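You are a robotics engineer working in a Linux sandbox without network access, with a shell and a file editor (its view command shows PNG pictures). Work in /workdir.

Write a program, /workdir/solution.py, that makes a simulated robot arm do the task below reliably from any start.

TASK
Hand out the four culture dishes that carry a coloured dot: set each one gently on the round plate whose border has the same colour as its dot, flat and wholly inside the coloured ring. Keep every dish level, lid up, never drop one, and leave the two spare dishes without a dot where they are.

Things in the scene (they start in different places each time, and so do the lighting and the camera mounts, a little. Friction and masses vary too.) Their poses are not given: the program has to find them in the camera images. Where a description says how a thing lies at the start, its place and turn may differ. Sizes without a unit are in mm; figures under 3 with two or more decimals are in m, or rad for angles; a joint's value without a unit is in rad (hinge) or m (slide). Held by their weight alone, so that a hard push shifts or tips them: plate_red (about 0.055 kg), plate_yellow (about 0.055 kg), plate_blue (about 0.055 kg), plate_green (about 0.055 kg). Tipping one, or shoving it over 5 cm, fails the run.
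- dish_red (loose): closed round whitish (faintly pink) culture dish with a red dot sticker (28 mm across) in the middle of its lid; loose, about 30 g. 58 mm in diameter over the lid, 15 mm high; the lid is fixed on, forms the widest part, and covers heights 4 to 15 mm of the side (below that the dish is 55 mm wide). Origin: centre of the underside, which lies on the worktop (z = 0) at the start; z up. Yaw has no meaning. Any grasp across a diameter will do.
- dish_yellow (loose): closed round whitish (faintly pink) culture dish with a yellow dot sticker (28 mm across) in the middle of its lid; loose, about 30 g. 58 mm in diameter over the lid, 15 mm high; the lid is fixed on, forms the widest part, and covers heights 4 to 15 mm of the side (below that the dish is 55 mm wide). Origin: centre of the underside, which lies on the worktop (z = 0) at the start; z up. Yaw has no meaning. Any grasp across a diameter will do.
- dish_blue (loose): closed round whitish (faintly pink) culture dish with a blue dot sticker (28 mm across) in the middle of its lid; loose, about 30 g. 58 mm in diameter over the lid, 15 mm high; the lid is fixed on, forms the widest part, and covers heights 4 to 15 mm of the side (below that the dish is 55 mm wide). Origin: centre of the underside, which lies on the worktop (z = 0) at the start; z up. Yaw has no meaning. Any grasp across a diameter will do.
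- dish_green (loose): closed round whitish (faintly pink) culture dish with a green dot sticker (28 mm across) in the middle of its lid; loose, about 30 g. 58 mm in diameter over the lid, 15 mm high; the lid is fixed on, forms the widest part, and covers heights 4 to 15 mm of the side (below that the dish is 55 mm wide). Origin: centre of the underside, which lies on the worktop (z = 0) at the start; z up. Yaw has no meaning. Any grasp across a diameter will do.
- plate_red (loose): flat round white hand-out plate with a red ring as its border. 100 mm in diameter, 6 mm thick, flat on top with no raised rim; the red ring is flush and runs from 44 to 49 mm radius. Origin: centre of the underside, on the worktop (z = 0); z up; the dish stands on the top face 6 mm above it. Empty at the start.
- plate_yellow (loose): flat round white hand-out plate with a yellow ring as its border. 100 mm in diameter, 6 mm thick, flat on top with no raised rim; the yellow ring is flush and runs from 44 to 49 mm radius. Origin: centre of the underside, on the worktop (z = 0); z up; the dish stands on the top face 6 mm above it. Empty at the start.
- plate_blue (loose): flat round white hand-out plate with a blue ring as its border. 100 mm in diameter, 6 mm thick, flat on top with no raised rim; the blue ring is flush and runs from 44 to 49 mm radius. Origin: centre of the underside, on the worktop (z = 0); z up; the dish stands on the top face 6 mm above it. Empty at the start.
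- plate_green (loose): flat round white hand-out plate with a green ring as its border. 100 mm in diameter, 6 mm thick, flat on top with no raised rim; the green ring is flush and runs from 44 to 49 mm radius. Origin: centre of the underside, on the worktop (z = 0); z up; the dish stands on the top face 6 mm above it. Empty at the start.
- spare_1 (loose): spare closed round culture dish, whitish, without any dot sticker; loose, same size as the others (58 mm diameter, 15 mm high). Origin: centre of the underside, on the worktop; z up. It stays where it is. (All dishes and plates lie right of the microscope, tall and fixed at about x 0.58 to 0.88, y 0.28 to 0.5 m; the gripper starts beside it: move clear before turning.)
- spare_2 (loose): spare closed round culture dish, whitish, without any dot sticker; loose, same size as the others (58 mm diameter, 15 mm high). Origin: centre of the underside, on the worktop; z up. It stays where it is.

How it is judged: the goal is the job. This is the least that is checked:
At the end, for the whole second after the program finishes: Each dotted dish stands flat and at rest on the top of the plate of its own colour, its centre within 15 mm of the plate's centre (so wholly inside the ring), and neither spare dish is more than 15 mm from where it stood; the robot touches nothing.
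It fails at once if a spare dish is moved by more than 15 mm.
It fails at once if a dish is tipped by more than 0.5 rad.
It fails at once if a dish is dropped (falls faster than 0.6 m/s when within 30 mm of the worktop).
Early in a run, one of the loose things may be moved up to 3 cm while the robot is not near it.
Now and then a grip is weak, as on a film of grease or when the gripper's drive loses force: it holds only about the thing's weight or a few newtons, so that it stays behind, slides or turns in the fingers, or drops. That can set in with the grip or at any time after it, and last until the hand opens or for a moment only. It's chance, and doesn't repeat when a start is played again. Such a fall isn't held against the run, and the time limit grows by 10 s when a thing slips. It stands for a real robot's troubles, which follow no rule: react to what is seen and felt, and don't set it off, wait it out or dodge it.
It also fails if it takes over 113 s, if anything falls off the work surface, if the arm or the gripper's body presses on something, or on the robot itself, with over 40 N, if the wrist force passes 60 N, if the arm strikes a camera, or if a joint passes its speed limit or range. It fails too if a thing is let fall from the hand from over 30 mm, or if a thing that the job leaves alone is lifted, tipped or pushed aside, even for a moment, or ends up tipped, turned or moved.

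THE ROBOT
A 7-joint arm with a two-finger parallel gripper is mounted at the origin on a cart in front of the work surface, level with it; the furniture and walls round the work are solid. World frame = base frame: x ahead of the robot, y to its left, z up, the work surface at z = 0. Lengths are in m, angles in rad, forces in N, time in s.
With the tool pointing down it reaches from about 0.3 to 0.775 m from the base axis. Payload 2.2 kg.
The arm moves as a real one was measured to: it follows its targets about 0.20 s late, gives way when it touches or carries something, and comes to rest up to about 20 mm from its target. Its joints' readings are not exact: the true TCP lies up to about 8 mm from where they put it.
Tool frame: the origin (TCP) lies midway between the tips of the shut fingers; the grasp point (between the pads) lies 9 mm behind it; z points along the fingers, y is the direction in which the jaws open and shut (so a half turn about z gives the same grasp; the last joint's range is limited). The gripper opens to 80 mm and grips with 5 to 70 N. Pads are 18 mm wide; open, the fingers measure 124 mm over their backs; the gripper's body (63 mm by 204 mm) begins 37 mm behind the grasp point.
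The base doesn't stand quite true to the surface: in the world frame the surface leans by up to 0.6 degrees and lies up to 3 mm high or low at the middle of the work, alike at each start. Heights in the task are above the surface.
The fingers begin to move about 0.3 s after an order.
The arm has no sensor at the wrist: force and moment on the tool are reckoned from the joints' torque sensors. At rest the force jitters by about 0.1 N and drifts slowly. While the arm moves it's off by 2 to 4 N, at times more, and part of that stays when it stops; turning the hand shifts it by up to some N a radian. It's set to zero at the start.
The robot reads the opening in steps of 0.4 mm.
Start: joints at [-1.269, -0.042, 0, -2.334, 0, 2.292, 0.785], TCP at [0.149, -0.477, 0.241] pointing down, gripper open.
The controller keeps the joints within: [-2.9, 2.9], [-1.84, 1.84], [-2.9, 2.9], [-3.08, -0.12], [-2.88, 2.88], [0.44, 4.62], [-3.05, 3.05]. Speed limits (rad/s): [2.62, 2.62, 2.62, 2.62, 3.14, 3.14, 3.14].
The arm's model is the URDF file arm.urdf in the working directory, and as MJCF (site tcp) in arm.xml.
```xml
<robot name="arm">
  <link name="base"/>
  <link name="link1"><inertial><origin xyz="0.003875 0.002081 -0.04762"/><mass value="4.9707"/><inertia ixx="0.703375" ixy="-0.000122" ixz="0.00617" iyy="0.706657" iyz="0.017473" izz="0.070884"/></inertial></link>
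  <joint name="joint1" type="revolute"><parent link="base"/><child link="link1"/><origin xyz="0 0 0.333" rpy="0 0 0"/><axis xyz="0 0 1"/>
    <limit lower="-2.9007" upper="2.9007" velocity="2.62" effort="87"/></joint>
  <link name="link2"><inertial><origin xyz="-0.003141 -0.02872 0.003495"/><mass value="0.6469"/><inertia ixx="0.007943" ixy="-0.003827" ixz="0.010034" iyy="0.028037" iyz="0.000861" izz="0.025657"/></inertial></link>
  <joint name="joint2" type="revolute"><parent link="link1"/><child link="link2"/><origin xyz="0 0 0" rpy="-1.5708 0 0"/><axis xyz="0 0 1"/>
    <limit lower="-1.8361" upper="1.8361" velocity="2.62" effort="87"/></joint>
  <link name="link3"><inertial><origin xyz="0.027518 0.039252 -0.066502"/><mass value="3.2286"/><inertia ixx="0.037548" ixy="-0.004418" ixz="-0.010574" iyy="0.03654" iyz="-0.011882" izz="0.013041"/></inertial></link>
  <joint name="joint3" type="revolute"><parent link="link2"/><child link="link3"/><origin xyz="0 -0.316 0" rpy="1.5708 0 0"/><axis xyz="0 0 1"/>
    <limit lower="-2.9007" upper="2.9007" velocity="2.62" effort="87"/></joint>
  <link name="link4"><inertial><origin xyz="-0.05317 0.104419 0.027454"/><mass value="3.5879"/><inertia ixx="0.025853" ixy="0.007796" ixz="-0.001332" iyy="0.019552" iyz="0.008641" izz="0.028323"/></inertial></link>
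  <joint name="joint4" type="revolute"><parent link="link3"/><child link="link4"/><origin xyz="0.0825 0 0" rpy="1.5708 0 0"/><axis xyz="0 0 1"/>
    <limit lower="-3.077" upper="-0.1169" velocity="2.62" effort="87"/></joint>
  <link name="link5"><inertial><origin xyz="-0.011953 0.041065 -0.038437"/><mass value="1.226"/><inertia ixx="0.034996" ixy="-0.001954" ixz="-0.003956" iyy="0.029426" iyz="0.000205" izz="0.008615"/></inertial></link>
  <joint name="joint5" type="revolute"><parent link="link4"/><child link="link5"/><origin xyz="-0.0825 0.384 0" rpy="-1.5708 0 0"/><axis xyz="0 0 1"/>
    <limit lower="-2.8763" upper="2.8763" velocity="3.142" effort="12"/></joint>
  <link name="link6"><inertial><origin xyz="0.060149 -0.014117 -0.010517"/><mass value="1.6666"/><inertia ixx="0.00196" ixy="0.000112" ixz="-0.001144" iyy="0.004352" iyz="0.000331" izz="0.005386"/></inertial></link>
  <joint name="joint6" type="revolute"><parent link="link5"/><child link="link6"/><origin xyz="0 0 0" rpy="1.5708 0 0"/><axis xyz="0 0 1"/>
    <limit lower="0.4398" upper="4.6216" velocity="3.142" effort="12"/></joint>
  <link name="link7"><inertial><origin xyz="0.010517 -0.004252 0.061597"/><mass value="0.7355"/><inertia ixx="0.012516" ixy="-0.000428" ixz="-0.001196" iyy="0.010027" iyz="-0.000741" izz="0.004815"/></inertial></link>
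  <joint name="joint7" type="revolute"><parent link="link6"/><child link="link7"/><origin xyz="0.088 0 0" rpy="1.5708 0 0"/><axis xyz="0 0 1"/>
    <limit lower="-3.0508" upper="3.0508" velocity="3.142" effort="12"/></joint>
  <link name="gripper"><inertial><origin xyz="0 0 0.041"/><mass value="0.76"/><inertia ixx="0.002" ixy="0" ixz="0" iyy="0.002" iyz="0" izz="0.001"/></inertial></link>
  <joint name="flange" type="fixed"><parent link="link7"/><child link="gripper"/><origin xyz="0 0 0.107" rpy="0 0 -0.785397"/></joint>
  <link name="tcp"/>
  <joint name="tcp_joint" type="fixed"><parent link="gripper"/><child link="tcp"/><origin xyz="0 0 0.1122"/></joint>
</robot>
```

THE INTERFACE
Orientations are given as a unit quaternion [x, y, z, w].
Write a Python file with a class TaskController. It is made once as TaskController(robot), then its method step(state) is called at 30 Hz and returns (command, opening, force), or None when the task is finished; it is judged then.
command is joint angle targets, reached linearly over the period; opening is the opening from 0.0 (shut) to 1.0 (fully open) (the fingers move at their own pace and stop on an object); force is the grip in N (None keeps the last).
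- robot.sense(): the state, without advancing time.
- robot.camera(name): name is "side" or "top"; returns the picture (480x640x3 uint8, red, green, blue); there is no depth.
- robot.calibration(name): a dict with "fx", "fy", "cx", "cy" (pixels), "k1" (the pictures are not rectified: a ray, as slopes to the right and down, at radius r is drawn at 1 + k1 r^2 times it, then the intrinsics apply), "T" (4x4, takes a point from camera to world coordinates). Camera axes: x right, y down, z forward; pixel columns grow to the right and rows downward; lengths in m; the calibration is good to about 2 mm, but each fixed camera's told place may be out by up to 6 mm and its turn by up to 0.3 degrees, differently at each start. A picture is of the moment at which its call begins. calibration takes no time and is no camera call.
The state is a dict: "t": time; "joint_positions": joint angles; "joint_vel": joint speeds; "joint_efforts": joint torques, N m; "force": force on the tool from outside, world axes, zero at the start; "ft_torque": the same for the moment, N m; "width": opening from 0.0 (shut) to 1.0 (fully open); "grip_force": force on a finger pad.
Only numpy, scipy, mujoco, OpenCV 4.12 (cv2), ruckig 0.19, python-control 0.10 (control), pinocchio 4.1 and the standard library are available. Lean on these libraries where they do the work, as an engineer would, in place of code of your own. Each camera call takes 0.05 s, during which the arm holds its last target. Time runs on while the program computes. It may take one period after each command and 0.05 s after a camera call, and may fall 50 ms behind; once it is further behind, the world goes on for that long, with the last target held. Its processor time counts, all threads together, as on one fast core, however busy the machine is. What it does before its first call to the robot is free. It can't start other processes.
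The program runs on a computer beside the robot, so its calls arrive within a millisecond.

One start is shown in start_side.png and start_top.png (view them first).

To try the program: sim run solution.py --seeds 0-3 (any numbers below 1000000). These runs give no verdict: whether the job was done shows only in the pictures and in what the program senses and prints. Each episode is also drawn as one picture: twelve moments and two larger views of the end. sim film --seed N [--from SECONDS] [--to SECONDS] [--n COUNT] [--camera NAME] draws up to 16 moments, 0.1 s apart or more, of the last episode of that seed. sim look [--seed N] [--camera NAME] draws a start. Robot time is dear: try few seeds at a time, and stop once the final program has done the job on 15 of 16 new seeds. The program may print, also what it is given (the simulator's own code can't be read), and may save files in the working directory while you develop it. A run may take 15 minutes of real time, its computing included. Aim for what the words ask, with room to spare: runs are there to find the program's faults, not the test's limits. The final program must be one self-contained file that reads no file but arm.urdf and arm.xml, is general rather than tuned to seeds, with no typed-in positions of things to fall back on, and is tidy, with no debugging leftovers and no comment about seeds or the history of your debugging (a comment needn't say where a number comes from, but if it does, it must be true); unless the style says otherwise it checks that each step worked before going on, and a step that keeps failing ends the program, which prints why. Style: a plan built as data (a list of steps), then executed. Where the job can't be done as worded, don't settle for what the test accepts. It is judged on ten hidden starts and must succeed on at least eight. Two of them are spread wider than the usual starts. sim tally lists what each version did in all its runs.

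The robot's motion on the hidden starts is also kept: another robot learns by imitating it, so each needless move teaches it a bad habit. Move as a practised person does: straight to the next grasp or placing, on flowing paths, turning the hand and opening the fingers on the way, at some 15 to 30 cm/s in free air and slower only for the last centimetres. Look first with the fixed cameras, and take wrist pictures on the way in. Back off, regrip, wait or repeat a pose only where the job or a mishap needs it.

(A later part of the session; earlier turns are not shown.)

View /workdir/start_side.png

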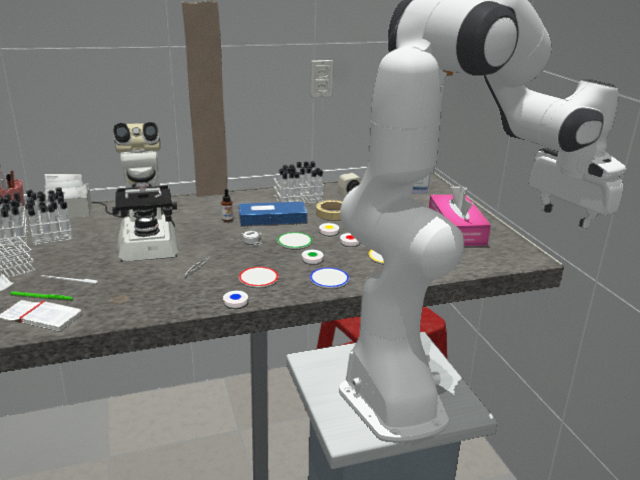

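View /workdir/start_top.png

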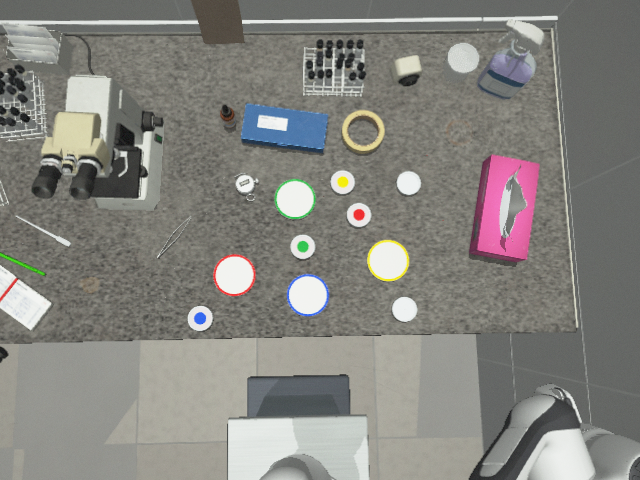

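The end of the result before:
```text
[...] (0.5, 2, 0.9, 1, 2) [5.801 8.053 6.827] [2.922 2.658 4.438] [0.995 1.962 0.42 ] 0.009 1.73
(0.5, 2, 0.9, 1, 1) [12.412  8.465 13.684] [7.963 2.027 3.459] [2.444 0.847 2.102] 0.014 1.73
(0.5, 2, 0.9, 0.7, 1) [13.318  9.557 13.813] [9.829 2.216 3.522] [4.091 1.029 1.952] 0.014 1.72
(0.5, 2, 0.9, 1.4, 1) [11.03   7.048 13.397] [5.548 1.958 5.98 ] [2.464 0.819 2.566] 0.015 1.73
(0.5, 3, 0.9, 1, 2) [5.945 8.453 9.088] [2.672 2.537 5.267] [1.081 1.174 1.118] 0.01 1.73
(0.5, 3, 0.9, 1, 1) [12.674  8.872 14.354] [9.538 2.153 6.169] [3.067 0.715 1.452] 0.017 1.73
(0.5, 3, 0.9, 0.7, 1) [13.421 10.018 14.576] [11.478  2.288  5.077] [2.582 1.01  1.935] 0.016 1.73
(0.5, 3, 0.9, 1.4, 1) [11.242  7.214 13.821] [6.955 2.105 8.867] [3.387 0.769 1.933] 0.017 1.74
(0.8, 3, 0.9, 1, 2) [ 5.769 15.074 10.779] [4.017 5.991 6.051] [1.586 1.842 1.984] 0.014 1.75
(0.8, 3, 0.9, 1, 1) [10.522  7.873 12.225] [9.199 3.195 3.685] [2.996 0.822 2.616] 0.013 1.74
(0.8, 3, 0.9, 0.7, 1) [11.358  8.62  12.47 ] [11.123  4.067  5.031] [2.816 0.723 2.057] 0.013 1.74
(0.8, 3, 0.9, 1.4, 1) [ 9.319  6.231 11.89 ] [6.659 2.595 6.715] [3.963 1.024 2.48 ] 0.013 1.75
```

```bash
cd /workdir; cat > ident3.py <<'E'
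import pickle,glob,numpy as np,mujoco,sys
from scipy.optimize import least_squares
from multiprocessing import Pool
np.set_printoptions(precision=3,suppress=True,linewidth=200)
class Plant:
    def __init__(s,p,q0):
        s.m=mujoco.MjModel.from_xml_path('arm.xml'); s.m.opt.gravity[:]=0; s.m.opt.timestep=1/300; s.m.opt.integrator=3
        s.Kq,s.Dq,s.F=np.exp(p[:7]),np.exp(p[7:14]),np.exp(p[14:21]); k=np.exp(p[21:25]); s.b=p[25:32]; s.tau=np.exp(p[32]); s.delay=np.exp(p[33])*300
        s.Kx=np.repeat(k[:2],3); s.Dx=np.repeat(k[2:],3)
        s.m.dof_frictionloss[:]=s.F; s.m.dof_damping[:]=s.Dq; s.m.dof_solimp[:,:2]=.999; s.m.dof_solref[:,0]=.007
        s.d=mujoco.MjData(s.m); s.d.qpos[:]=q0; s.c=q0.copy(); s.f=q0.copy(); s.h=[q0.copy()]*80; s.J=np.zeros((6,7)); mujoco.mj_forward(s.m,s.d); s.ext=None; s.force=np.zeros(3)
    def go(s,c,n=10):
        d=s.d; k=int(s.delay); w=s.delay-k
        mujoco.mj_jacSite(s.m,d,s.J[:3],s.J[3:],0); J=s.J
        K=np.diag(s.Kq)+J.T@(s.Kx[:,None]*J); D=J.T@(s.Dx[:,None]*J); a=1-np.exp(-1/300/s.tau)
        for i in range(n):
            s.h.append(s.c+(c-s.c)*(i+1)/n)
            s.f+=(s.h[-1-k]*(1-w)+s.h[-2-k]*w-s.f)*a
            d.qfrc_applied[:]=K@(s.f-d.qpos)-D@d.qvel+s.b
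            if s.ext: s.force=s.ext(d.site_xpos[0],J[:3]@d.qvel); d.qfrc_applied[:]+=J[:3].T@s.force
            mujoco.mj_step(s.m,d)
        s.c=c.copy(); return d.qpos.copy()
if __name__=='__main__':
    cal,log,pics=pickle.load(open(sorted(glob.glob('data/p1_*'))[-1],'rb'))
    Q=np.array([l[0]['joint_positions'] for l in log]); C=np.array([l[1] for l in log]); T=np.array([l[0]['t'] for l in log])
    p0=np.r_[np.log([40,30,50,25,35,25,10,4,6,5,5,3,2,1,1,1.5,1,1,.6,.4,.3,750,15,37,2]),np.zeros(7),np.log([.04,.04])]
    def res(p):
        P=Plant(p,Q[0]); o=[]
        for c,dt in zip(C[:-1],np.diff(T)):
            q=P.go(c); n=int(round(dt*300))-10
            o.append(P.go(c,n) if n>0 else q)
        return np.r_[(o-Q[1:]).ravel()*1e3,(p-p0)*5]
    pool=Pool(4)
    def jac(p):
        R=pool.map(res,[p]+[p+.02*e for e in np.eye(len(p))]); return (np.array(R[1:])-R[0]).T/.02
    r=least_squares(res,p0,jac,max_nfev=30); p=r.x
    print(r.fun[:-34].reshape(-1,7).std(0)); print(np.exp(p[:21]).reshape(3,7),np.exp(p[21:25]),p[25:32],np.exp(p[32:])); np.save('data/plant3.npy',p)
E
OMP_NUM_THREADS=1 python ident3.py
cat > tune3.py <<'E'
exec(open('tune.py').read().split('def run')[0])
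import ident3,mujoco,probe1
p3=np.load('data/plant3.npy'); G=ident3.Plant(p3,q0)
Q=np.array(Q);V=np.gradient(Q,1/30,axis=0);A=np.gradient(V,1/30,axis=0)
def run(a):
    kp,ki,ff,sc,which=a; pp=(p if which==1 else p3).copy(); pp[14:21]+=np.log(sc); P=(Plant if which==1 else ident3.Plant)(pp,q0); q=q0.copy(); f2=q0.copy();f1=q0.copy();I=np.zeros(7);s=np.zeros(7);prev=q0;E=[];C=[];Tl=[]
    for r,v,ac in zip(Q,V,A):
        e=f2-q; I+=ki*e/30; s=np.clip(s+(r-prev)/.003,-1,1)
        fk(r); mujoco.mj_forward(probe1.m,probe1.d); Ma=np.zeros(7); mujoco.mj_mulM(probe1.m,probe1.d,Ma,ac); J=np.zeros((6,7)); mujoco.mj_jacSite(probe1.m,probe1.d,J[:3],J[3:],0)
        K=np.diag(G.Kq)+J.T@(G.Kx[:,None]*J); D=np.diag(G.Dq)+J.T@(G.Dx[:,None]*J)
        c=r+np.linalg.solve(K,Ma+D@v+ff*G.F*s-G.b)+kp*e+I; C.append(c)
        q=P.go(c); f2+=(r-f2)*(1/30)/(1/30+np.exp(p3[32:]).sum()); prev=r
        a1,M=fk(q); E.append((a1-fk(f2)[0])*1e3); Tl.append(np.hypot(*M[:2,2]))
    E=np.array(E); Tl=np.array(Tl)
    return a,np.abs(E).max(0),np.abs(E[mark==1]).max(0),np.abs(E[mark==2]).max(0),round(Tl[mark>0].max(),3),round(np.diff(C,2,axis=0).std()*1e3,2)
for o in Pool(4).map(run,[(kp,ki,ff,sc,w) for kp,ki in[(0,0),(0,2),(.5,2),(.5,3)] for ff,sc,w in ((1,1,3),(1,1,1),(1,.7,1),(1,1.4,1))]): print(*o)
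E
OMP_NUM_THREADS=1 python tune3.py
```

```text
[0.588 1.186 0.084 1.769 0.014 1.167 0.431]
[[ 92.992  44.92  123.959  28.331  35.001  36.67    7.825]
 [ 10.639   8.469   4.386   6.329   3.      3.121   0.994]
 [  1.04    1.207   0.836   0.704   0.6     0.891   0.37 ]] [224.892  17.106  14.085   2.081] [-0.09   1.563  0.294 -1.022  0.004 -0.436  0.019] [0.037 0.041]
(0, 0, 1, 1, 3) [2.742 4.326 3.964] [0.43  0.161 1.091] [0.047 0.111 0.094] 0.0 2.03
(0, 0, 1, 1, 1) [2.844 4.875 4.291] [1.192 0.76  1.295] [0.456 0.756 0.524] 0.001 2.03
(0, 0, 1, 0.7, 1) [4.145 5.53  5.063] [1.771 2.329 3.108] [1.562 2.308 2.126] 0.004 2.03
(0, 0, 1, 1.4, 1) [3.593 6.361 5.094] [2.689 2.399 1.945] [2.519 2.376 1.783] 0.007 2.03
(0, 2, 1, 1, 3) [4.084 5.653 5.33 ] [1.697 1.662 2.313] [0.845 0.688 0.43 ] 0.002 2.03
(0, 2, 1, 1, 1) [3.798 7.705 5.973] [1.859 1.951 2.885] [1.051 1.22  0.275] 0.004 2.03
(0, 2, 1, 0.7, 1) [4.888 6.52  8.031] [2.721 1.695 4.533] [1.796 1.153 0.419] 0.006 2.02
(0, 2, 1, 1.4, 1) [4.575 6.388 8.003] [4.327 3.099 2.845] [0.866 1.538 0.362] 0.012 2.03
(0.5, 2, 1, 1, 3) [3.229 6.209 5.851] [1.578 1.279 2.573] [0.571 1.254 0.729] 0.002 2.02
(0.5, 2, 1, 1, 1) [3.011 5.709 6.136] [1.963 1.377 3.077] [0.711 1.093 1.077] 0.004 2.02
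(0.5, 2, 1, 0.7, 1) [2.821 6.067 7.82 ] [2.142 1.332 4.224] [0.787 1.175 1.628] 0.004 2.02
(0.5, 2, 1, 1.4, 1) [4.262 5.892 5.872] [4.028 2.456 2.152] [0.815 0.548 0.452] 0.005 2.02
(0.5, 3, 1, 1, 3) [3.363 6.68  7.525] [2.092 1.894 3.394] [0.839 1.267 1.716] 0.002 2.02
(0.5, 3, 1, 1, 1) [3.183 6.852 7.201] [2.333 1.524 3.595] [0.832 1.037 1.734] 0.005 2.02
(0.5, 3, 1, 0.7, 1) [3.171 6.007 8.843] [2.804 2.039 4.611] [1.184 1.451 2.627] 0.005 2.02
(0.5, 3, 1, 1.4, 1) [4.812 5.021 6.441] [4.478 2.398 3.221] [0.868 0.945 0.896] 0.005 2.02
```

```bash
cd /workdir; cat > solution.py <<'E'
"""Hand out four colour-dotted culture dishes onto the plates of their colour.

The top camera locates the dishes and plates. It also locates the round cap on the robot's
wrist, which ties the picture to the arm whatever the errors of camera mount and joint
readings. Heights come from touch. The job is a list of steps, which is planned afresh from a
new picture whenever a step's check fails.
"""
import itertools
from collections import Counter, deque, namedtuple
from dataclasses import dataclass

import cv2
import mujoco
import numpy as np
import ruckig
from scipy.spatial.transform import Rotation

cv2.setNumThreads(1)

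PERIOD = 1 / 30

# Things (m); hues as (middle, half width) in degrees
HUES = {"red": (0, 18), "yellow": (56, 14), "green": (130, 32), "blue": (226, 22)}
DISH_RADIUS, DISH_HEIGHT, DOT_RADIUS = 0.029, 0.015, 0.014
PLATE_RADIUS, PLATE_HEIGHT, RING_RADIUS = 0.050, 0.006, 0.0465
SPARES = 2
SEARCH_CENTRE, SEARCH_HALF = np.array([0.54, -0.04]), (0.28, 0.46)  # bench within reach
TRACK_RANGE = 0.042
PLACED_TOLERANCE = 0.010

# Hand (m, N)
FULL_OPENING = 0.080
GRIP_FORCE = 15.0
HELD_WIDTH = (0.052, 0.062)
FINGER_BOX = (0.051, 0.010, 0.011)  # an open finger: offset along the jaws, half sizes
BODY_BOX = (0.0, 0.032, 0.102)
CAP_POSITION = np.array([0.091, 0.061, 0.0])  # in the frame of link6
CAP_RADIUS = 0.034

# Motion (m, s, rad); heights are those of the fingertips above the bench
TRAVEL_HEIGHT, VIEW_HEIGHT, TIP_CLEARANCE = 0.052, 0.10, 0.003
TRAVEL_SPEED, VERTICAL_SPEED, TOUCH_SPEED, TURN_SPEED = 0.28, 0.20, 0.022, 1.5
TOUCH_FORCE, BUMP_FORCE = 2.5, 12.0
MAX_FAILURES = 4

Step = namedtuple("Step", "action colour", defaults=(None,))


class StepFailed(Exception):
    """A step's check did not pass."""


def blend(samples, xy, default):
    """Mean of (place, value) samples, weighted towards those taken near xy."""
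    if not samples:
        return default
    places, values = zip(*samples)
    weights = (np.sum((np.array(places) - xy) ** 2, axis=1) + 0.06 ** 2) ** -2
    return np.average(values, axis=0, weights=weights)


def distance(a, b):
    return float(np.linalg.norm(a - b))


# ---------------------------------------------------------------------------------- vision

class Camera:
    def __init__(self, calibration):
        self.calibration = calibration
        pose = np.asarray(calibration["T"])
        self.rotation, self.position = pose[:3, :3], pose[:3, 3]

    def sample(self, image, points):
        """The picture's values at a 2-D array of world points."""
        c = self.calibration
        local = (points - self.position) @ self.rotation
        x, y = local[..., 0] / local[..., 2], local[..., 1] / local[..., 2]
        stretch = 1 + c["k1"] * (x * x + y * y)
        u, v = c["fx"] * stretch * x + c["cx"], c["fy"] * stretch * y + c["cy"]
        return cv2.remap(image, u.astype(np.float32), v.astype(np.float32), cv2.INTER_LINEAR)


class Patch:
    """Part of a picture, resampled on a level metric grid."""
    CELL = 0.002

    def __init__(self, camera, image, centre, half, z):
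        self.xy = np.asarray(centre[:2]) + self.grid(half)
        self.rgb = camera.sample(image, np.dstack([self.xy, np.full(self.xy.shape[:2], z)]))
        self.hsv = cv2.cvtColor(self.rgb.astype(np.float32) / 255, cv2.COLOR_RGB2HSV)

    @classmethod
    def grid(cls, half):
        counts = np.ceil(np.broadcast_to(half, 2) / cls.CELL)
        return np.dstack(np.meshgrid(*(np.arange(-n, n + 1) * cls.CELL for n in counts),
                                     indexing="ij"))

    @classmethod
    def kernel(cls, *bands):
        """Sum of weighted means over (inner radius, outer radius, weight) bands."""
        radius = np.linalg.norm(cls.grid(max(band[1] for band in bands)), axis=2)
        masks = [((radius >= inner) & (radius <= outer), w) for inner, outer, w in bands]
        return sum(w * mask / mask.sum() for mask, w in masks).astype(np.float32)

    def colour(self, name):
        middle, half_width = HUES[name]
        hue_matches = np.abs((self.hsv[..., 0] - middle + 180) % 360 - 180) < half_width
        return np.clip((self.hsv[..., 1] - 0.2) / 0.25, 0, 1) * hue_matches

    def white(self, bench_level):
        return np.clip((self.rgb.min(axis=2) / np.float32(bench_level) - 1.1) / 0.4, 0, 1)

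    def peak(self, score):
        index = np.unravel_index(np.argmax(score), score.shape)
        return self.xy[index], score[index]


DOT = Patch.kernel((0, 0.012, 1), (0.018, 0.027, -1))
RING = Patch.kernel((0.0445, 0.0485, 1), (0.036, 0.040, -0.5), (0.053, 0.057, -0.5))
LID = Patch.kernel((0.018, 0.026, 1))
BLANK_LID = Patch.kernel((0, 0.012, 0.5), (0.012, 0.027, 0.5), (0.032, 0.038, -1))
PLATE_FACE = Patch.kernel((0.034, 0.041, 1))
CAP = Patch.kernel((CAP_RADIUS - 0.006, CAP_RADIUS - 0.002, -1),
                   (CAP_RADIUS + 0.001, CAP_RADIUS + 0.004, 1))


def correlate(values, kernel):
    return cv2.filter2D(values.astype(np.float32), -1, kernel, borderType=cv2.BORDER_CONSTANT)


def fit_circle(points, weights, centre, radius, scale):
    """Robust centre of a circle of known radius, and the points' radial errors."""
    for _ in range(6):
        offsets = points - centre
        lengths = np.linalg.norm(offsets, axis=1)
        errors = lengths - radius
        w = np.sqrt(weights / (1 + (errors / scale) ** 2))
        centre = centre + np.linalg.lstsq(offsets * (w / lengths)[:, None], w * errors)[0]
    return centre, errors


def find_dot(patch, colour, prior=1.0):
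    """Centre of a wholly visible dot, or None."""
    values = patch.colour(colour)
    centre, score = patch.peak(correlate(values, DOT) * prior)
    if score < 0.6:
        return None
    near = np.linalg.norm(patch.xy - centre, axis=2) < DOT_RADIUS + 0.007
    points, weights = patch.xy[near], values[near]
    narrow, wide = 2 * np.sqrt(np.linalg.eigvalsh(np.cov(points.T, aweights=weights)))
    if narrow < 0.85 * wide or not 0.85 < wide / DOT_RADIUS < 1.25:
        return None
    return np.average(points, axis=0, weights=weights)


def find_ring(patch, colour, prior=1.0):
    """Centre of a ring of which enough is visible, or None."""
    values = patch.colour(colour)
    centre, score = patch.peak(correlate(values, RING) * prior)
    if score < 0.2:
        return None
    near = np.abs(np.linalg.norm(patch.xy - centre, axis=2) - RING_RADIUS) < 0.007
    near &= values > 0.2
    points = patch.xy[near]
    offsets = points - centre
    sectors = np.unique(np.floor(np.degrees(np.arctan2(*offsets.T)) / 10))
    if len(sectors) < 14:
        return None
    return fit_circle(points, values[near], centre, RING_RADIUS, 0.004)[0]


def find_cap(camera, image, expected):
    """Level offset of the wrist's dark cap from where it is expected, or None."""
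    patch = Patch(camera, image, expected, CAP_RADIUS + 0.028, expected[2])
    in_range = np.linalg.norm(patch.xy - expected[:2], axis=2) < 0.022
    centre, _ = patch.peak(correlate(patch.hsv[..., 2], CAP) * in_range)
    angles = np.linspace(0, 2 * np.pi, 60, endpoint=False)
    directions = np.column_stack([np.cos(angles), np.sin(angles)])
    radii = CAP_RADIUS + np.linspace(-0.005, 0.005, 41)
    rays = centre + directions[:, None] * radii[:, None]
    grey = cv2.cvtColor(image, cv2.COLOR_RGB2GRAY).astype(np.float32)
    profiles = camera.sample(grey, np.dstack([rays, np.full(rays.shape[:2], expected[2])]))
    rise = profiles[:, 8:] - profiles[:, :-8]
    edges = rays[np.arange(len(rays)), rise.argmax(axis=1) + 4][rise.max(axis=1) > 12]
    if len(edges) < 36:
        return None
    centre, errors = fit_circle(edges, 1.0, centre, CAP_RADIUS, 0.001)
    return centre - expected[:2] if np.sum(np.abs(errors) < 0.0015) >= 34 else None


@dataclass(eq=False)
class Thing:
    xy: np.ndarray
    radius: float
    seen: bool = True  # sighted since the robot last handled it


class Scene:
    """Where things are, as the top camera has them."""

    def __init__(self, camera):
        self.camera = camera
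        self.dishes, self.plates, self.spares = {}, {}, []
        self.clutter = np.empty((0, 2))
        self.bench_level = None

    def things(self):
        return [*self.dishes.values(), *self.plates.values(), *self.spares]

    def survey(self, image):
        """Find everything in a picture of the unobstructed bench."""
        patch = Patch(self.camera, image, SEARCH_CENTRE, SEARCH_HALF, PLATE_HEIGHT)
        self.bench_level = np.median(patch.rgb.min(axis=2))
        white = patch.white(self.bench_level)
        on_lid, on_plate = correlate(white, LID) > 0.5, correlate(white, PLATE_FACE) > 0.5
        free = np.ones(white.shape, bool)

        def claim(xy, radius, name):
            if xy is None:
                raise StepFailed(f"the {name} is not to be seen")
            free[np.linalg.norm(patch.xy - xy, axis=2) < radius + 0.012] = False
            return Thing(xy, radius)

        for c in HUES:
            self.dishes[c] = claim(find_dot(patch, c, on_lid), DISH_RADIUS, f"{c} dish")
            self.plates[c] = claim(find_ring(patch, c, on_plate), PLATE_RADIUS, f"{c} plate")
        blank = correlate(white, BLANK_LID)
        self.spares = [claim(patch.peak(blank * free)[0], DISH_RADIUS, "spare dish")
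                       for _ in range(SPARES)]
        self.clutter = self.find_clutter(patch, free)
        self.track(image)

    @staticmethod
    def find_clutter(patch, free):
        """Points at which something other than the bare bench shows."""
        smooth = cv2.GaussianBlur(patch.rgb, (0, 0), 1.5).astype(np.float32)
        bench = np.median(smooth[::4, ::4], axis=(0, 1))
        odd = (np.abs(smooth / bench - 1).max(axis=2) > 0.45) & free
        return patch.xy[::3, ::3][odd[::3, ::3]]

    def track(self, image, held=None):
        """Update whatever shows clearly near its last place."""
        def update(thing, xy):
            if xy is not None:
                thing.xy, thing.seen = xy, True

        def around(thing, radius, z):
            return Patch(self.camera, image, thing.xy, radius + TRACK_RANGE, z)

        for c, plate in self.plates.items():
            update(plate, find_ring(around(plate, PLATE_RADIUS, PLATE_HEIGHT), c))
        for c, dish in self.dishes.items():
            if c != held:
                top = self.support(dish) + DISH_HEIGHT
                update(dish, find_dot(around(dish, DOT_RADIUS, top), c))
        for spare in self.spares:
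            patch = around(spare, DISH_RADIUS + 0.009, DISH_HEIGHT)
            in_range = np.linalg.norm(patch.xy - spare.xy, axis=2) < TRACK_RANGE
            xy, score = patch.peak(correlate(patch.white(self.bench_level), BLANK_LID) * in_range)
            update(spare, xy if score > 0.8 else None)

    def search(self, image, colour):
        """Look over the whole bench for a dish that went astray."""
        patch = Patch(self.camera, image, SEARCH_CENTRE, SEARCH_HALF, DISH_HEIGHT)
        xy = find_dot(patch, colour, correlate(patch.hsv[..., 1] < 0.25, LID) > 0.7)
        if xy is not None:
            self.dishes[colour].xy, self.dishes[colour].seen = xy, True

    def support(self, dish):
        """Height of what the dish stands on."""
        height = PLATE_HEIGHT * any(distance(p.xy, dish.xy) < PLATE_RADIUS
                                    for p in self.plates.values())
        stacked = not_placed = False
        for other in (*self.dishes.values(), *self.spares):
            stacked |= other is not dish and distance(other.xy, dish.xy) < DISH_RADIUS
        return height + DISH_HEIGHT * stacked

    def offset(self, colour):
        return distance(self.dishes[colour].xy, self.plates[colour].xy)

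    def crowding(self, xy, yaws, ignore):
        """For each yaw, a cost for how near the open hand at xy comes to other things."""
        across = np.column_stack([np.cos(yaws), np.sin(yaws)])
        along = np.column_stack([np.sin(yaws), -np.cos(yaws)])

        def gaps(points, box):
            middle, half_across, half_along = box
            a = np.abs(across @ (points - xy).T) - half_across
            b = np.abs(np.abs(along @ (points - xy).T) - middle) - half_along
            return np.hypot(np.maximum(a, 0), np.maximum(b, 0))

        def nearness(gap, wanted):
            return np.maximum(1 - gap / wanted, 0) ** 2

        others = [thing for thing in self.things() if thing not in ignore]
        thing_gaps = (gaps(np.array([t.xy for t in others]), FINGER_BOX)
                      - np.array([t.radius for t in others]))
        clutter = self.clutter[np.linalg.norm(self.clutter - xy, axis=1) < 0.14]
        return (20 * nearness(thing_gaps, 0.028).sum(axis=1)
                + 10 * nearness(gaps(clutter, FINGER_BOX), 0.022).max(axis=1, initial=0)
                + 0.1 * nearness(gaps(clutter, BODY_BOX), 0.022).sum(axis=1))


# ---------------------------------------------------------------------------------- motion

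class Kinematics:
    def __init__(self):
        self.model = mujoco.MjModel.from_xml_path("arm.xml")
        self.data = mujoco.MjData(self.model)

    def forward(self, q):
        self.data.qpos[:] = q
        mujoco.mj_kinematics(self.model, self.data)
        mujoco.mj_comPos(self.model, self.data)
        tcp = self.data.site("tcp")
        return tcp.xpos.copy(), tcp.xmat.reshape(3, 3).copy()

    def jacobian(self):
        jacobian = np.zeros((6, 7))
        mujoco.mj_jacSite(self.model, self.data, jacobian[:3], jacobian[3:], 0)
        return jacobian

    def inertial_torque(self, acceleration):
        torque = np.zeros(7)
        mujoco.mj_fwdPosition(self.model, self.data)
        mujoco.mj_mulM(self.model, self.data, torque, acceleration)
        return torque

    def inverse(self, pose, q):
        """Joint angles near q for (x, y, z, yaw), tool pointing down and elbow upright."""
        c, s = np.cos(pose[3]), np.sin(pose[3])
        wanted = np.array([[c, s, 0], [s, -c, 0], [0, 0, -1]])
        q, moving = q.copy(), [0, 1, 3, 4, 5, 6]
        q[2] = 0
        for _ in range(30):
            position, rotation = self.forward(q)
            error = np.r_[pose[:3] - position,
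                          Rotation.from_matrix(wanted @ rotation.T).as_rotvec()]
            if np.abs(error).max() < 1e-6:
                break
            q[moving] += np.clip(np.linalg.solve(self.jacobian()[:, moving], error), -0.3, 0.3)
        return q

    def cap(self, q):
        self.forward(q)
        link = self.data.body("link6")
        return link.xpos + link.xmat.reshape(3, 3) @ CAP_POSITION

    def view_margin(self, q, eye, xy):
        """How far the arm, taken as a chain of spheres, stays from the line of sight to xy."""
        tcp, rotation = self.forward(q)
        shoulder, elbow, wrist, hand = (self.data.body(name).xpos
                                        for name in ("link2", "link4", "link5", "link7"))
        palm, jaws = tcp - 0.08 * rotation[:, 2], 0.075 * rotation[:, 1]
        limbs = [(shoulder, elbow, 0.10), (elbow, wrist, 0.11), (hand, palm, 0.05),
                 (palm - jaws, palm + jaws, 0.04)]
        sight = np.r_[xy, 0] - eye
        sight /= np.linalg.norm(sight)
        return min(np.linalg.norm(np.cross(np.linspace(a, b, 6) - eye, sight), axis=1).min() - r
                   for a, b, r in limbs)


class Profile:
    """A jerk-limited motion of some coordinates, which can be redirected on the way."""

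    def __init__(self, position, acceleration, jerk):
        self.size = len(position)
        self.acceleration, self.jerk = acceleration, jerk
        self.solver = ruckig.Ruckig(self.size)
        self.rest(position)

    def rest(self, position):
        self.position, self.trajectory, self.start, self.end = np.array(position), None, 0, 0

    def at(self, t):
        """Position, velocity and acceleration; past the end the final velocity persists."""
        if self.trajectory is None:
            return self.position, np.zeros(self.size), np.zeros(self.size)
        return tuple(map(np.array, self.trajectory.at_time(max(t - self.start, 0))))

    def solve(self, t, target, speed, final_velocity=0.0):
        request = ruckig.InputParameter(self.size)
        (request.current_position, request.current_velocity,
         request.current_acceleration) = (list(values) for values in self.at(t))
        request.target_position = list(target)
        request.target_velocity = [final_velocity] * self.size
        request.max_velocity = list(speed)
        request.max_acceleration, request.max_jerk = self.acceleration, self.jerk
        request.synchronization = ruckig.Synchronization.Phase
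        trajectory = ruckig.Trajectory(self.size)
        self.solver.calculate(request, trajectory)
        return trajectory

    def follow(self, t, trajectory):
        self.trajectory, self.start, self.end = trajectory, t, t + trajectory.duration


class Arm:
    """Makes the soft, lagging arm follow a level and a vertical profile.

    The targets lead the path by the deflection that inertia, damping and friction cause in a
    spring model fitted to the arm's motion; a slow integrator takes up the rest.
    """
    STIFFNESS = np.array([93.0, 44.9, 124.0, 28.3, 35.0, 36.7, 7.8])
    DAMPING = np.array([10.6, 8.5, 4.4, 6.3, 3.0, 3.1, 1.0])
    TOOL_STIFFNESS, TOOL_DAMPING = np.repeat([225.0, 17.1], 3), np.repeat([14.1, 2.1], 3)
    FRICTION = np.array([1.04, 1.21, 0.84, 0.70, 0.60, 0.89, 0.37])
    SAG = np.array([-0.09, 1.56, 0.29, -1.02, 0.0, -0.44, 0.02])
    DELAY = 0.078
    GAIN, INTEGRAL_GAIN, MAX_CORRECTION = 0.3, 1.8, 0.04

    def __init__(self, kinematics, q):
        self.kinematics = kinematics
        position, rotation = kinematics.forward(q)
        yaw = np.arctan2(rotation[1, 0], rotation[0, 0])
        self.level = Profile([*position[:2], yaw], [0.7, 0.7, 4.0], [3.5, 3.5, 20.0])
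        self.vertical = Profile([position[2]], [0.8], [5.0])
        self.q = q.copy()
        self.history = deque(maxlen=12)
        self.integral, self.sliding = np.zeros(7), np.zeros(7)

    def pose(self, t):
        x, y, yaw = self.level.at(t)[0]
        return np.array([x, y, self.vertical.at(t)[0][0], yaw])

    def go_level(self, t, xy, yaw):
        way = np.abs(xy - self.pose(t)[:2]) + 1e-6
        speed = TRAVEL_SPEED * np.maximum(way / np.linalg.norm(way), 0.3)
        self.level.follow(t, self.level.solve(t, [*xy, yaw], [*speed, TURN_SPEED]))

    def go_vertical(self, t, z):
        self.vertical.follow(t, self.vertical.solve(t, [z], [VERTICAL_SPEED]))

    def halt_at(self, t, z):
        """End a descent at height z and stop pushing."""
        self.vertical.rest([z])
        self.q = self.kinematics.inverse(self.pose(t), self.q)
        self.history.clear()
        self.sliding[:] = 0

    def command(self, t, measured):
        kin, ahead = self.kinematics, t + PERIOD
        q = kin.inverse(self.pose(ahead), self.q)
        jacobian = kin.jacobian()
        velocity, acceleration = np.zeros((2, 7))
        moving = [0, 1, 3, 4, 5, 6]
        for out, (x, y, yaw), (z,) in zip((velocity, acceleration), self.level.at(ahead)[1:],
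                                          self.vertical.at(ahead)[1:]):
            out[moving] = np.linalg.solve(jacobian[:, moving], [x, y, z, 0, 0, yaw])
        self.sliding = np.clip(self.sliding + (q - self.q) / 0.003, -1, 1)
        stiffness = np.diag(self.STIFFNESS) + jacobian.T * self.TOOL_STIFFNESS @ jacobian
        damping = np.diag(self.DAMPING) + jacobian.T * self.TOOL_DAMPING @ jacobian
        torque = (kin.inertial_torque(acceleration) + damping @ velocity
                  + self.FRICTION * self.sliding - self.SAG)

        self.q = q
        self.history.append((ahead, q))
        times, path = zip(*self.history)
        error = np.array([np.interp(t - self.DELAY, times, j) for j in zip(*path)]) - measured
        trust = 1 / (1 + (np.linalg.norm(jacobian[:3] @ velocity) / 0.08) ** 2)
        self.integral = np.clip(self.integral + self.INTEGRAL_GAIN * trust * PERIOD * error,
                                -self.MAX_CORRECTION, self.MAX_CORRECTION)
        return q + np.linalg.solve(stiffness, torque) + self.GAIN * error + self.integral


# ------------------------------------------------------------------------------------ task

class TaskController:
    def __init__(self, robot):
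        self.kinematics = Kinematics()
        self.robot = robot
        self.camera = Camera(robot.calibration("top"))
        self.scene = Scene(self.camera)
        self.sense(robot.sense())
        self.arm = Arm(self.kinematics, self.joints)
        self.opening = 1.0
        self.held = None            # colour of the dish in the hand
        self.grasp_height = 0.0     # fingertips above the held dish's underside
        self.cap_offsets = []       # (place, camera's reading minus the joints' reading)
        self.bench_heights = []     # (place, joints' reading of z with the fingertips on it)
        self.plan = deque([Step("survey")])
        self.program = self.execute()

    def step(self, state):
        self.sense(state)
        if next(self.program, "finished") == "finished":
            return None
        return self.arm.command(self.t, self.joints), self.opening, GRIP_FORCE

    def execute(self):
        """Run the plan; each yield is one control period."""
        failures = Counter()
        while self.plan:
            step = self.plan.popleft()
            try:
                yield from getattr(self, step.action)(step.colour)
            except StepFailed as reason:
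                print(f"{self.t:.1f} s: {step.action} failed: {reason}")
                failures[step] += 1
                if failures[step] >= MAX_FAILURES:
                    print(f"Giving up: {step.action} keeps failing ({reason}).")
                    return
                retry = step.action in ("survey", "recover")
                self.plan = deque([step if retry else Step("recover", step.colour)])
        print(f"{self.t:.1f} s: done; dishes seen off their plates' centres by",
              ", ".join(f"{c} {1000 * self.scene.offset(c):.1f} mm" for c in HUES))

    def make_plan(self):
        """Steps for the dishes still to be handed out, in the order of least travel."""
        dishes, plates = self.scene.dishes, self.scene.plates
        due = [c for c in HUES if self.scene.offset(c) > PLACED_TOLERANCE]

        def cost(order):
            stops = [self.tcp[:2], *(t.xy for c in order for t in (dishes[c], plates[c]))]
            blocked = sum(distance(dishes[later].xy, plates[c].xy) < PLATE_RADIUS + DISH_RADIUS
                          for c, later in itertools.combinations(order, 2))
            return np.linalg.norm(np.diff(stops, axis=0), axis=1).sum() + 10 * blocked

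        order = min(itertools.permutations(due), key=cost)
        self.plan = deque(Step(action, c) for c in order
                          for action in ("reach", "grasp", "carry", "release"))
        self.plan.append(Step("inspect"))

    # Steps

    def survey(self, _):
        yield
        self.scene.survey(self.robot.camera("top"))
        self.sense(self.robot.sense())
        self.make_plan()

    def reach(self, colour):
        """Bring the open fingers down on either side of the dish."""
        dish = self.scene.dishes[colour]
        support = self.scene.support(dish)
        touched = yield from self.move_onto(dish, support, support + DISH_HEIGHT, feel=True)
        height = self.tcp[2] - self.bench(dish.xy) - support
        if not touched:
            raise StepFailed("the bench was not felt")
        if height > (0.009 if self.bench_heights else 0.011):
            raise StepFailed(f"the fingers met something above the {colour} dish's base")
        self.bench_heights.append((dish.xy, self.tcp[2] - support))
        self.arm.go_vertical(self.t, self.tcp[2] + TIP_CLEARANCE)

    def grasp(self, colour):
        dish = self.scene.dishes[colour]
        self.opening, self.held, dish.seen = 0.0, None, False
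        yield
        self.look()
        widths = deque(maxlen=3)

        def closed():
            widths.append(self.width)
            return self.width < HELD_WIDTH[1] and len(widths) == 3 and np.ptp(widths) < 0.0005

        yield from self.wait_until(closed, 2.5, "the fingers did not close on the dish")
        if self.width < HELD_WIDTH[0]:
            raise StepFailed(f"the fingers missed the {colour} dish")
        self.held = colour
        self.grasp_height = self.tcp[2] - self.bench(dish.xy) - self.scene.support(dish)

    def carry(self, colour):
        """Take the dish over to its plate and lower it until it stands."""
        plate = self.scene.plates[colour]
        height = PLATE_HEIGHT + self.grasp_height
        if not (yield from self.move_onto(plate, height, height + DISH_HEIGHT, feel=True)):
            raise StepFailed(f"the {colour} plate was not felt")

    def release(self, colour):
        self.opening = 1.0
        yield
        self.look()
        self.held = None
        yield from self.wait_until(lambda: self.width > 0.070, 2.5, "the fingers did not open")

    def inspect(self, _):
        """Draw back until the dishes not yet checked are in view, and check all."""
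        yield from self.withdraw([d.xy for d in self.scene.dishes.values() if not d.seen])
        self.look()
        for colour, dish in self.scene.dishes.items():
            if not dish.seen or self.scene.offset(colour) > PLACED_TOLERANCE:
                raise StepFailed(f"the {colour} dish is not seen in the middle of its plate")

    def recover(self, colour):
        """Let go, clear the view, find the dishes again and plan what is left."""
        self.arm.level.rest(self.arm.level.at(self.t)[0])
        self.opening, self.held = 1.0, None
        yield from self.withdraw([d.xy for d in self.scene.dishes.values() if not d.seen])
        image = self.look()
        for colour, dish in self.scene.dishes.items():
            if not dish.seen:
                self.scene.search(image, colour)
            if not dish.seen:
                raise StepFailed(f"the {colour} dish is not to be seen")
        self.make_plan()

    # Sensing

    def sense(self, state):
        self.t = state["t"]
        self.joints = np.asarray(state["joint_positions"])
        self.tcp = self.kinematics.forward(self.joints)[0]
        self.climb = self.kinematics.jacobian()[2] @ state["joint_vel"]
        self.upward_force = state["force"][2]
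        self.width = state["width"] * FULL_OPENING

    def look(self):
        """Update the scene and the arm's offset from one picture."""
        self.sense(self.robot.sense())
        image = self.robot.camera("top")
        self.scene.track(image, self.held)
        offset = find_cap(self.camera, image, self.kinematics.cap(self.joints))
        if offset is not None:
            self.cap_offsets.append((self.tcp[:2], offset))
        self.sense(self.robot.sense())
        return image

    def aim(self, xy):
        """The joints' reading at which the hand is over a place seen by the camera."""
        return xy - blend(self.cap_offsets, xy, np.zeros(2))

    def bench(self, xy):
        return blend(self.bench_heights, xy, 0.0)

    def check_grip(self):
        if self.held is None:
            return
        self.scene.dishes[self.held].xy = 2 * self.tcp[:2] - self.aim(self.tcp[:2])
        if self.width < HELD_WIDTH[0] - 0.004:
            raise StepFailed(f"the {self.held} dish slipped out of the fingers")

    # Moves

    def wait_until(self, condition, timeout, complaint):
        deadline = self.t + timeout
        while not condition():
            if self.t > deadline:
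                raise StepFailed(complaint)
            yield
            self.check_grip()

    def choose_yaw(self, target):
        """The least turn of the hand that leaves it room at the target."""
        yaws = np.arctan2(target.xy[1], target.xy[0]) + np.radians(np.arange(-100, 125, 5))
        ignore = [target, self.scene.dishes.get(self.held)]
        ignore += [p for p in self.scene.plates.values() if distance(p.xy, target.xy) < 0.015]
        turn = np.abs(yaws - self.arm.pose(self.t)[3])
        return yaws[np.argmin(self.scene.crowding(target.xy, yaws, ignore) + 0.5 * turn)]

    def lift_off(self, height):
        """Start rising to a height, and return once a sideways move may begin."""
        bench = self.bench(self.tcp[:2])
        if self.tcp[2] < bench + height:
            self.arm.go_vertical(self.t, bench + height)
        yield from self.wait_until(lambda: self.tcp[2] > bench + 0.016, 2.0,
                                   "the hand did not rise")

    def move_onto(self, target, height, gate, feel):
        """One arc up, over and down to a height at the target; True if it ends in a touch.

        The hand is over the target before the fingertips sink below the gate height.
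        """
        arm = self.arm
        yield from self.lift_off(TRAVEL_HEIGHT)
        seen_at, yaw = target.xy, self.choose_yaw(target)
        goal = self.aim(seen_at)
        arm.go_level(self.t, goal, yaw)
        in_view, sighted_cap = False, False
        margin = 0.006 if self.bench_heights else 0.012
        descending = False
        while not descending or self.t < arm.level.end - 0.1:
            yield
            self.check_grip()
            was_in_view = in_view
            in_view = self.kinematics.view_margin(self.joints, self.camera.position,
                                                  target.xy) > 0.035
            arriving = not sighted_cap and self.t > arm.level.end - 0.65
            if arriving or (was_in_view and not in_view):
                sighted_cap |= arriving
                self.look()
                if distance(target.xy, seen_at) > 0.005:
                    seen_at, yaw = target.xy, self.choose_yaw(target)
                if distance(self.aim(target.xy), goal) > 0.0005:
                    goal = self.aim(target.xy)
                    arm.go_level(self.t, goal, yaw)
            bench = self.bench(target.xy)
            if not descending:
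                descent = arm.vertical.solve(self.t, [bench + height + margin], [VERTICAL_SPEED],
                                             -TOUCH_SPEED)
                z_on_arrival = descent.at_time(max(arm.level.end - self.t - 0.1, 0))[0][0]
                if z_on_arrival > bench + gate + margin or self.t > arm.level.end - 0.1:
                    arm.vertical.follow(self.t, descent)
                    descending = True
        return (yield from self.touch_down(self.bench(target.xy) + height - 0.016))

    def touch_down(self, lowest):
        """Carry on the descent until something stops it; False if it gets to the lowest z."""
        arm = self.arm
        forces = deque([self.upward_force], maxlen=12)
        touched = False
        while not touched and self.tcp[2] > lowest:
            yield
            self.check_grip()
            push = self.upward_force - np.median(forces)
            forces.append(self.upward_force)
            stalled = self.climb > -0.5 * TOUCH_SPEED
            held_back = self.tcp[2] - arm.pose(self.t - arm.DELAY)[2] > 0.008
            touched = push > BUMP_FORCE or (stalled and (push > TOUCH_FORCE or held_back))
        arm.halt_at(self.t, self.tcp[2])
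        return touched

    def withdraw(self, places):
        """Make the shortest move up and aside that lets the camera see the given places."""
        arm, kin = self.arm, self.kinematics
        yield from self.lift_off(VIEW_HEIGHT)
        here, yaw = self.tcp[:2], arm.pose(self.t)[3]
        arm.go_level(self.t, here, yaw)
        for reach, angle in itertools.product(np.arange(0.06, 0.5, 0.04),
                                              np.radians([180, 210, 150, 240, 120, 270, 90])):
            xy = here + reach * np.array([np.cos(angle), np.sin(angle)])
            if xy[0] < 0.2 or np.linalg.norm(xy) < 0.33 or not -0.36 < xy[1] < 0.2:
                continue
            q = kin.inverse(np.r_[xy, VIEW_HEIGHT, yaw], self.joints)
            if all(kin.view_margin(q, self.camera.position, p) > 0.03 for p in places):
                arm.go_level(self.t, xy, yaw)
                break
        while self.t < max(arm.level.end, arm.vertical.end) + arm.DELAY:
            yield
E
cat > logger.txt <<'E'

import pickle as _pk, time as _tm
_TC=TaskController
class _R:
    def __init__(s,r): s.r=r; s.pics=[]
    def __getattr__(s,n): return getattr(s.r,n)
    def camera(s,n):
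        st=s.r.sense(); im=s.r.camera(n); s.pics.append((n,st,im)); return im
class TaskController(_TC):
    def __init__(s,r):
        s.R=_R(r); s.log=[]; s.cur=None; s.looks=[]; super().__init__(s.R)
        for a in ('survey','reach','grasp','carry','release','inspect','recover'):
            def w(c,a=a,f=getattr(s,a)):
                s.cur=(a,c); return f(c)
            setattr(s,a,w)
    def look(s):
        old=[t.xy.copy() for t in s.scene.things()]; n=len(s.cap_offsets)
        r=super().look(); names=['d'+c for c in HUES]+['p'+c for c in HUES]+['s1','s2']
        for nm,o,t in zip(names,old,s.scene.things()):
            if distance(o,t.xy)>.004: print(f'{s.t:.1f} moved',nm,((t.xy-o)*1e3).round(1))
        if len(s.cap_offsets)==n: print(f'{s.t:.1f} no cap')
        s.looks.append((s.t,s.cur,[t.xy.copy() for t in s.scene.things()])); return r
    def step(s,st):
        try: o=super().step(st)
        except Exception:
            import traceback; print(traceback.format_exc()); o=None
        if o is None:
            _pk.dump(dict(cal={n:s.R.calibration(n) for n in('top','side')},log=s.log,pics=s.R.pics,caps=s.cap_offsets,bench=s.bench_heights,looks=s.looks,final=[t.xy for t in s.scene.things()]),open(f'/workdir/data/run_{_tm.time():.2f}.pkl','wb'))
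            print('bench',[(p.round(2).tolist(),round(z*1e3,1)) for p,z in s.bench_heights]); return None
        s.log.append((st,o[0].copy(),s.arm.pose(s.t-s.arm.DELAY),s.cur,s.t,s.arm.integral.copy())); return o
E
cat > tperc.py <<'E'
import pickle,glob,time,cv2,numpy as np, solution as S
np.set_printoptions(precision=4,suppress=True,linewidth=200)
cal,log,pics=pickle.load(open(sorted(glob.glob('data/p1_*'))[-1],'rb'))
cam=S.Camera(cal['top']); out=[]
for f in [f'pics/look_{i}.png' for i in range(1,9)]+['start_top.png']:
    im=cv2.imread(f)[...,::-1].copy(); sc=S.Scene(cam); t=time.time(); sc.survey(im); t1=time.time(); sc.track(im); print(f,t1-t,time.time()-t1,sc.bench_level)
    p=S.Patch(cam,im,S.SEARCH_CENTRE,S.SEARCH_HALF,.01); v=p.rgb[...,::-1].copy(); o=p.xy[0,0]
    px=lambda xy:tuple(int(round(a)) for a in ((xy-o)/.002)[::-1])
    for c in sc.clutter: v[px(c)[::-1]]=(255,0,255)
    for th in sc.things(): cv2.circle(v,px(th.xy),int(th.radius/.002)+3,(0,255,255) if th in sc.spares else (0,0,0),1)
    out.append(v[::-1,::-1])
cv2.imwrite('m.png',np.vstack([np.hstack(out[i:i+3]) for i in(0,3,6)]))
K=S.Kinematics(); sc=S.Scene(cam); sc.survey(pics[0][2])
for n,st,im in pics:
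    if n=='top':
        old=np.array([t.xy for t in sc.things()])
        for t in sc.things(): t.seen=False
        sc.track(im); t=time.time(); print(S.find_cap(cam,im,K.cap(st['joint_positions'])),round(time.time()-t,4),np.linalg.norm(old-[t.xy for t in sc.things()],axis=1)*1e3); print([(int(t.seen),round(K.view_margin(st['joint_positions'],cam.position,t.xy)*1e3)) for t in sc.things()])
E
python tperc.py
```

View /workdir/m.png

```text
pics/look_1.png 0.26590943336486816 0.01771831512451172 109.0
pics/look_2.png 0.20079350471496582 0.016210317611694336 113.0
pics/look_3.png 0.19520330429077148 0.016252994537353516 113.0
pics/look_4.png 0.19890260696411133 0.016421079635620117 114.0
pics/look_5.png 0.19276952743530273 0.016314029693603516 122.0
pics/look_6.png 0.19823217391967773 0.01898503303527832 126.0
pics/look_7.png 0.19210124015808105 0.015446186065673828 118.0
pics/look_8.png 0.23462271690368652 0.01702404022216797 112.0
start_top.png 0.22724604606628418 0.016535043716430664 114.0
None 0.0017 [0.0845 0.1723 0.0851 0.0502 0.0232 0.0087 0.0175 0.0049 0.     0.    ]
[(1, 343), (1, 319), (1, 299), (1, 287), (1, 362), (1, 239), (1, 364), (1, 395), (1, 392), (1, 322)]
[ 0.0008 -0.0029] 0.0018 [0.0246 0.0484 0.0124 0.017  0.0075 0.     0.0031 0.0059 0.     0.    ]
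[(1, 168), (1, 33), (1, 39), (1, 114), (1, 242), (0, -32), (1, 143), (1, 153), (1, 152), (1, 220)]
[ 0.0017 -0.0028] 0.0019 [ 0.0456 16.2055  0.      0.0337  0.0073  0.      0.0079  0.0093  0.      0.    ]
[(1, 115), (1, 19), (0, 2), (1, 65), (1, 200), (0, -63), (1, 92), (1, 121), (1, 106), (1, 182)]
[ 0.003  -0.0012] 0.0019 [0.     0.0565 0.0095 0.     0.0116 0.0077 0.5861 0.0137 0.     0.    ]
[(0, -20), (1, 54), (1, 141), (0, -92), (1, 51), (1, 86), (1, 15), (1, 108), (1, 172), (1, 58)]
[ 0.0031 -0.0012] 0.0018 [0.     0.0191 0.0103 0.     0.0066 0.0013 0.2407 0.0129 0.     0.    ]
[(0, -17), (1, 67), (1, 141), (0, -92), (1, 59), (1, 86), (1, -25), (1, 82), (1, 169), (1, 58)]
[ 0.0039 -0.0008] 0.0017 [0.     0.0125 0.004  0.     0.     0.0046 0.6022 0.0047 0.     0.    ]
[(0, -56), (1, 105), (1, 177), (0, -59), (0, -48), (1, 126), (1, 14), (1, 101), (1, 181), (0, -22)]
[0.0035 0.0004] 0.0018 [0.07   0.01   0.0154 0.0341 0.0088 0.0037 0.1052 0.0135 0.     0.    ]
[(1, 92), (1, 217), (1, 268), (1, 30), (1, 54), (1, 204), (1, 170), (1, 258), (1, 315), (0, -29)]
[0.0032 0.0005] 0.0018 [0.0382 0.0173 0.0134 0.0096 0.0077 0.008  0.0082 0.0084 0.     0.    ]
[(1, 97), (1, 221), (1, 268), (1, 32), (1, 60), (1, 204), (1, 175), (1, 264), (1, 317), (0, -26)]
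```

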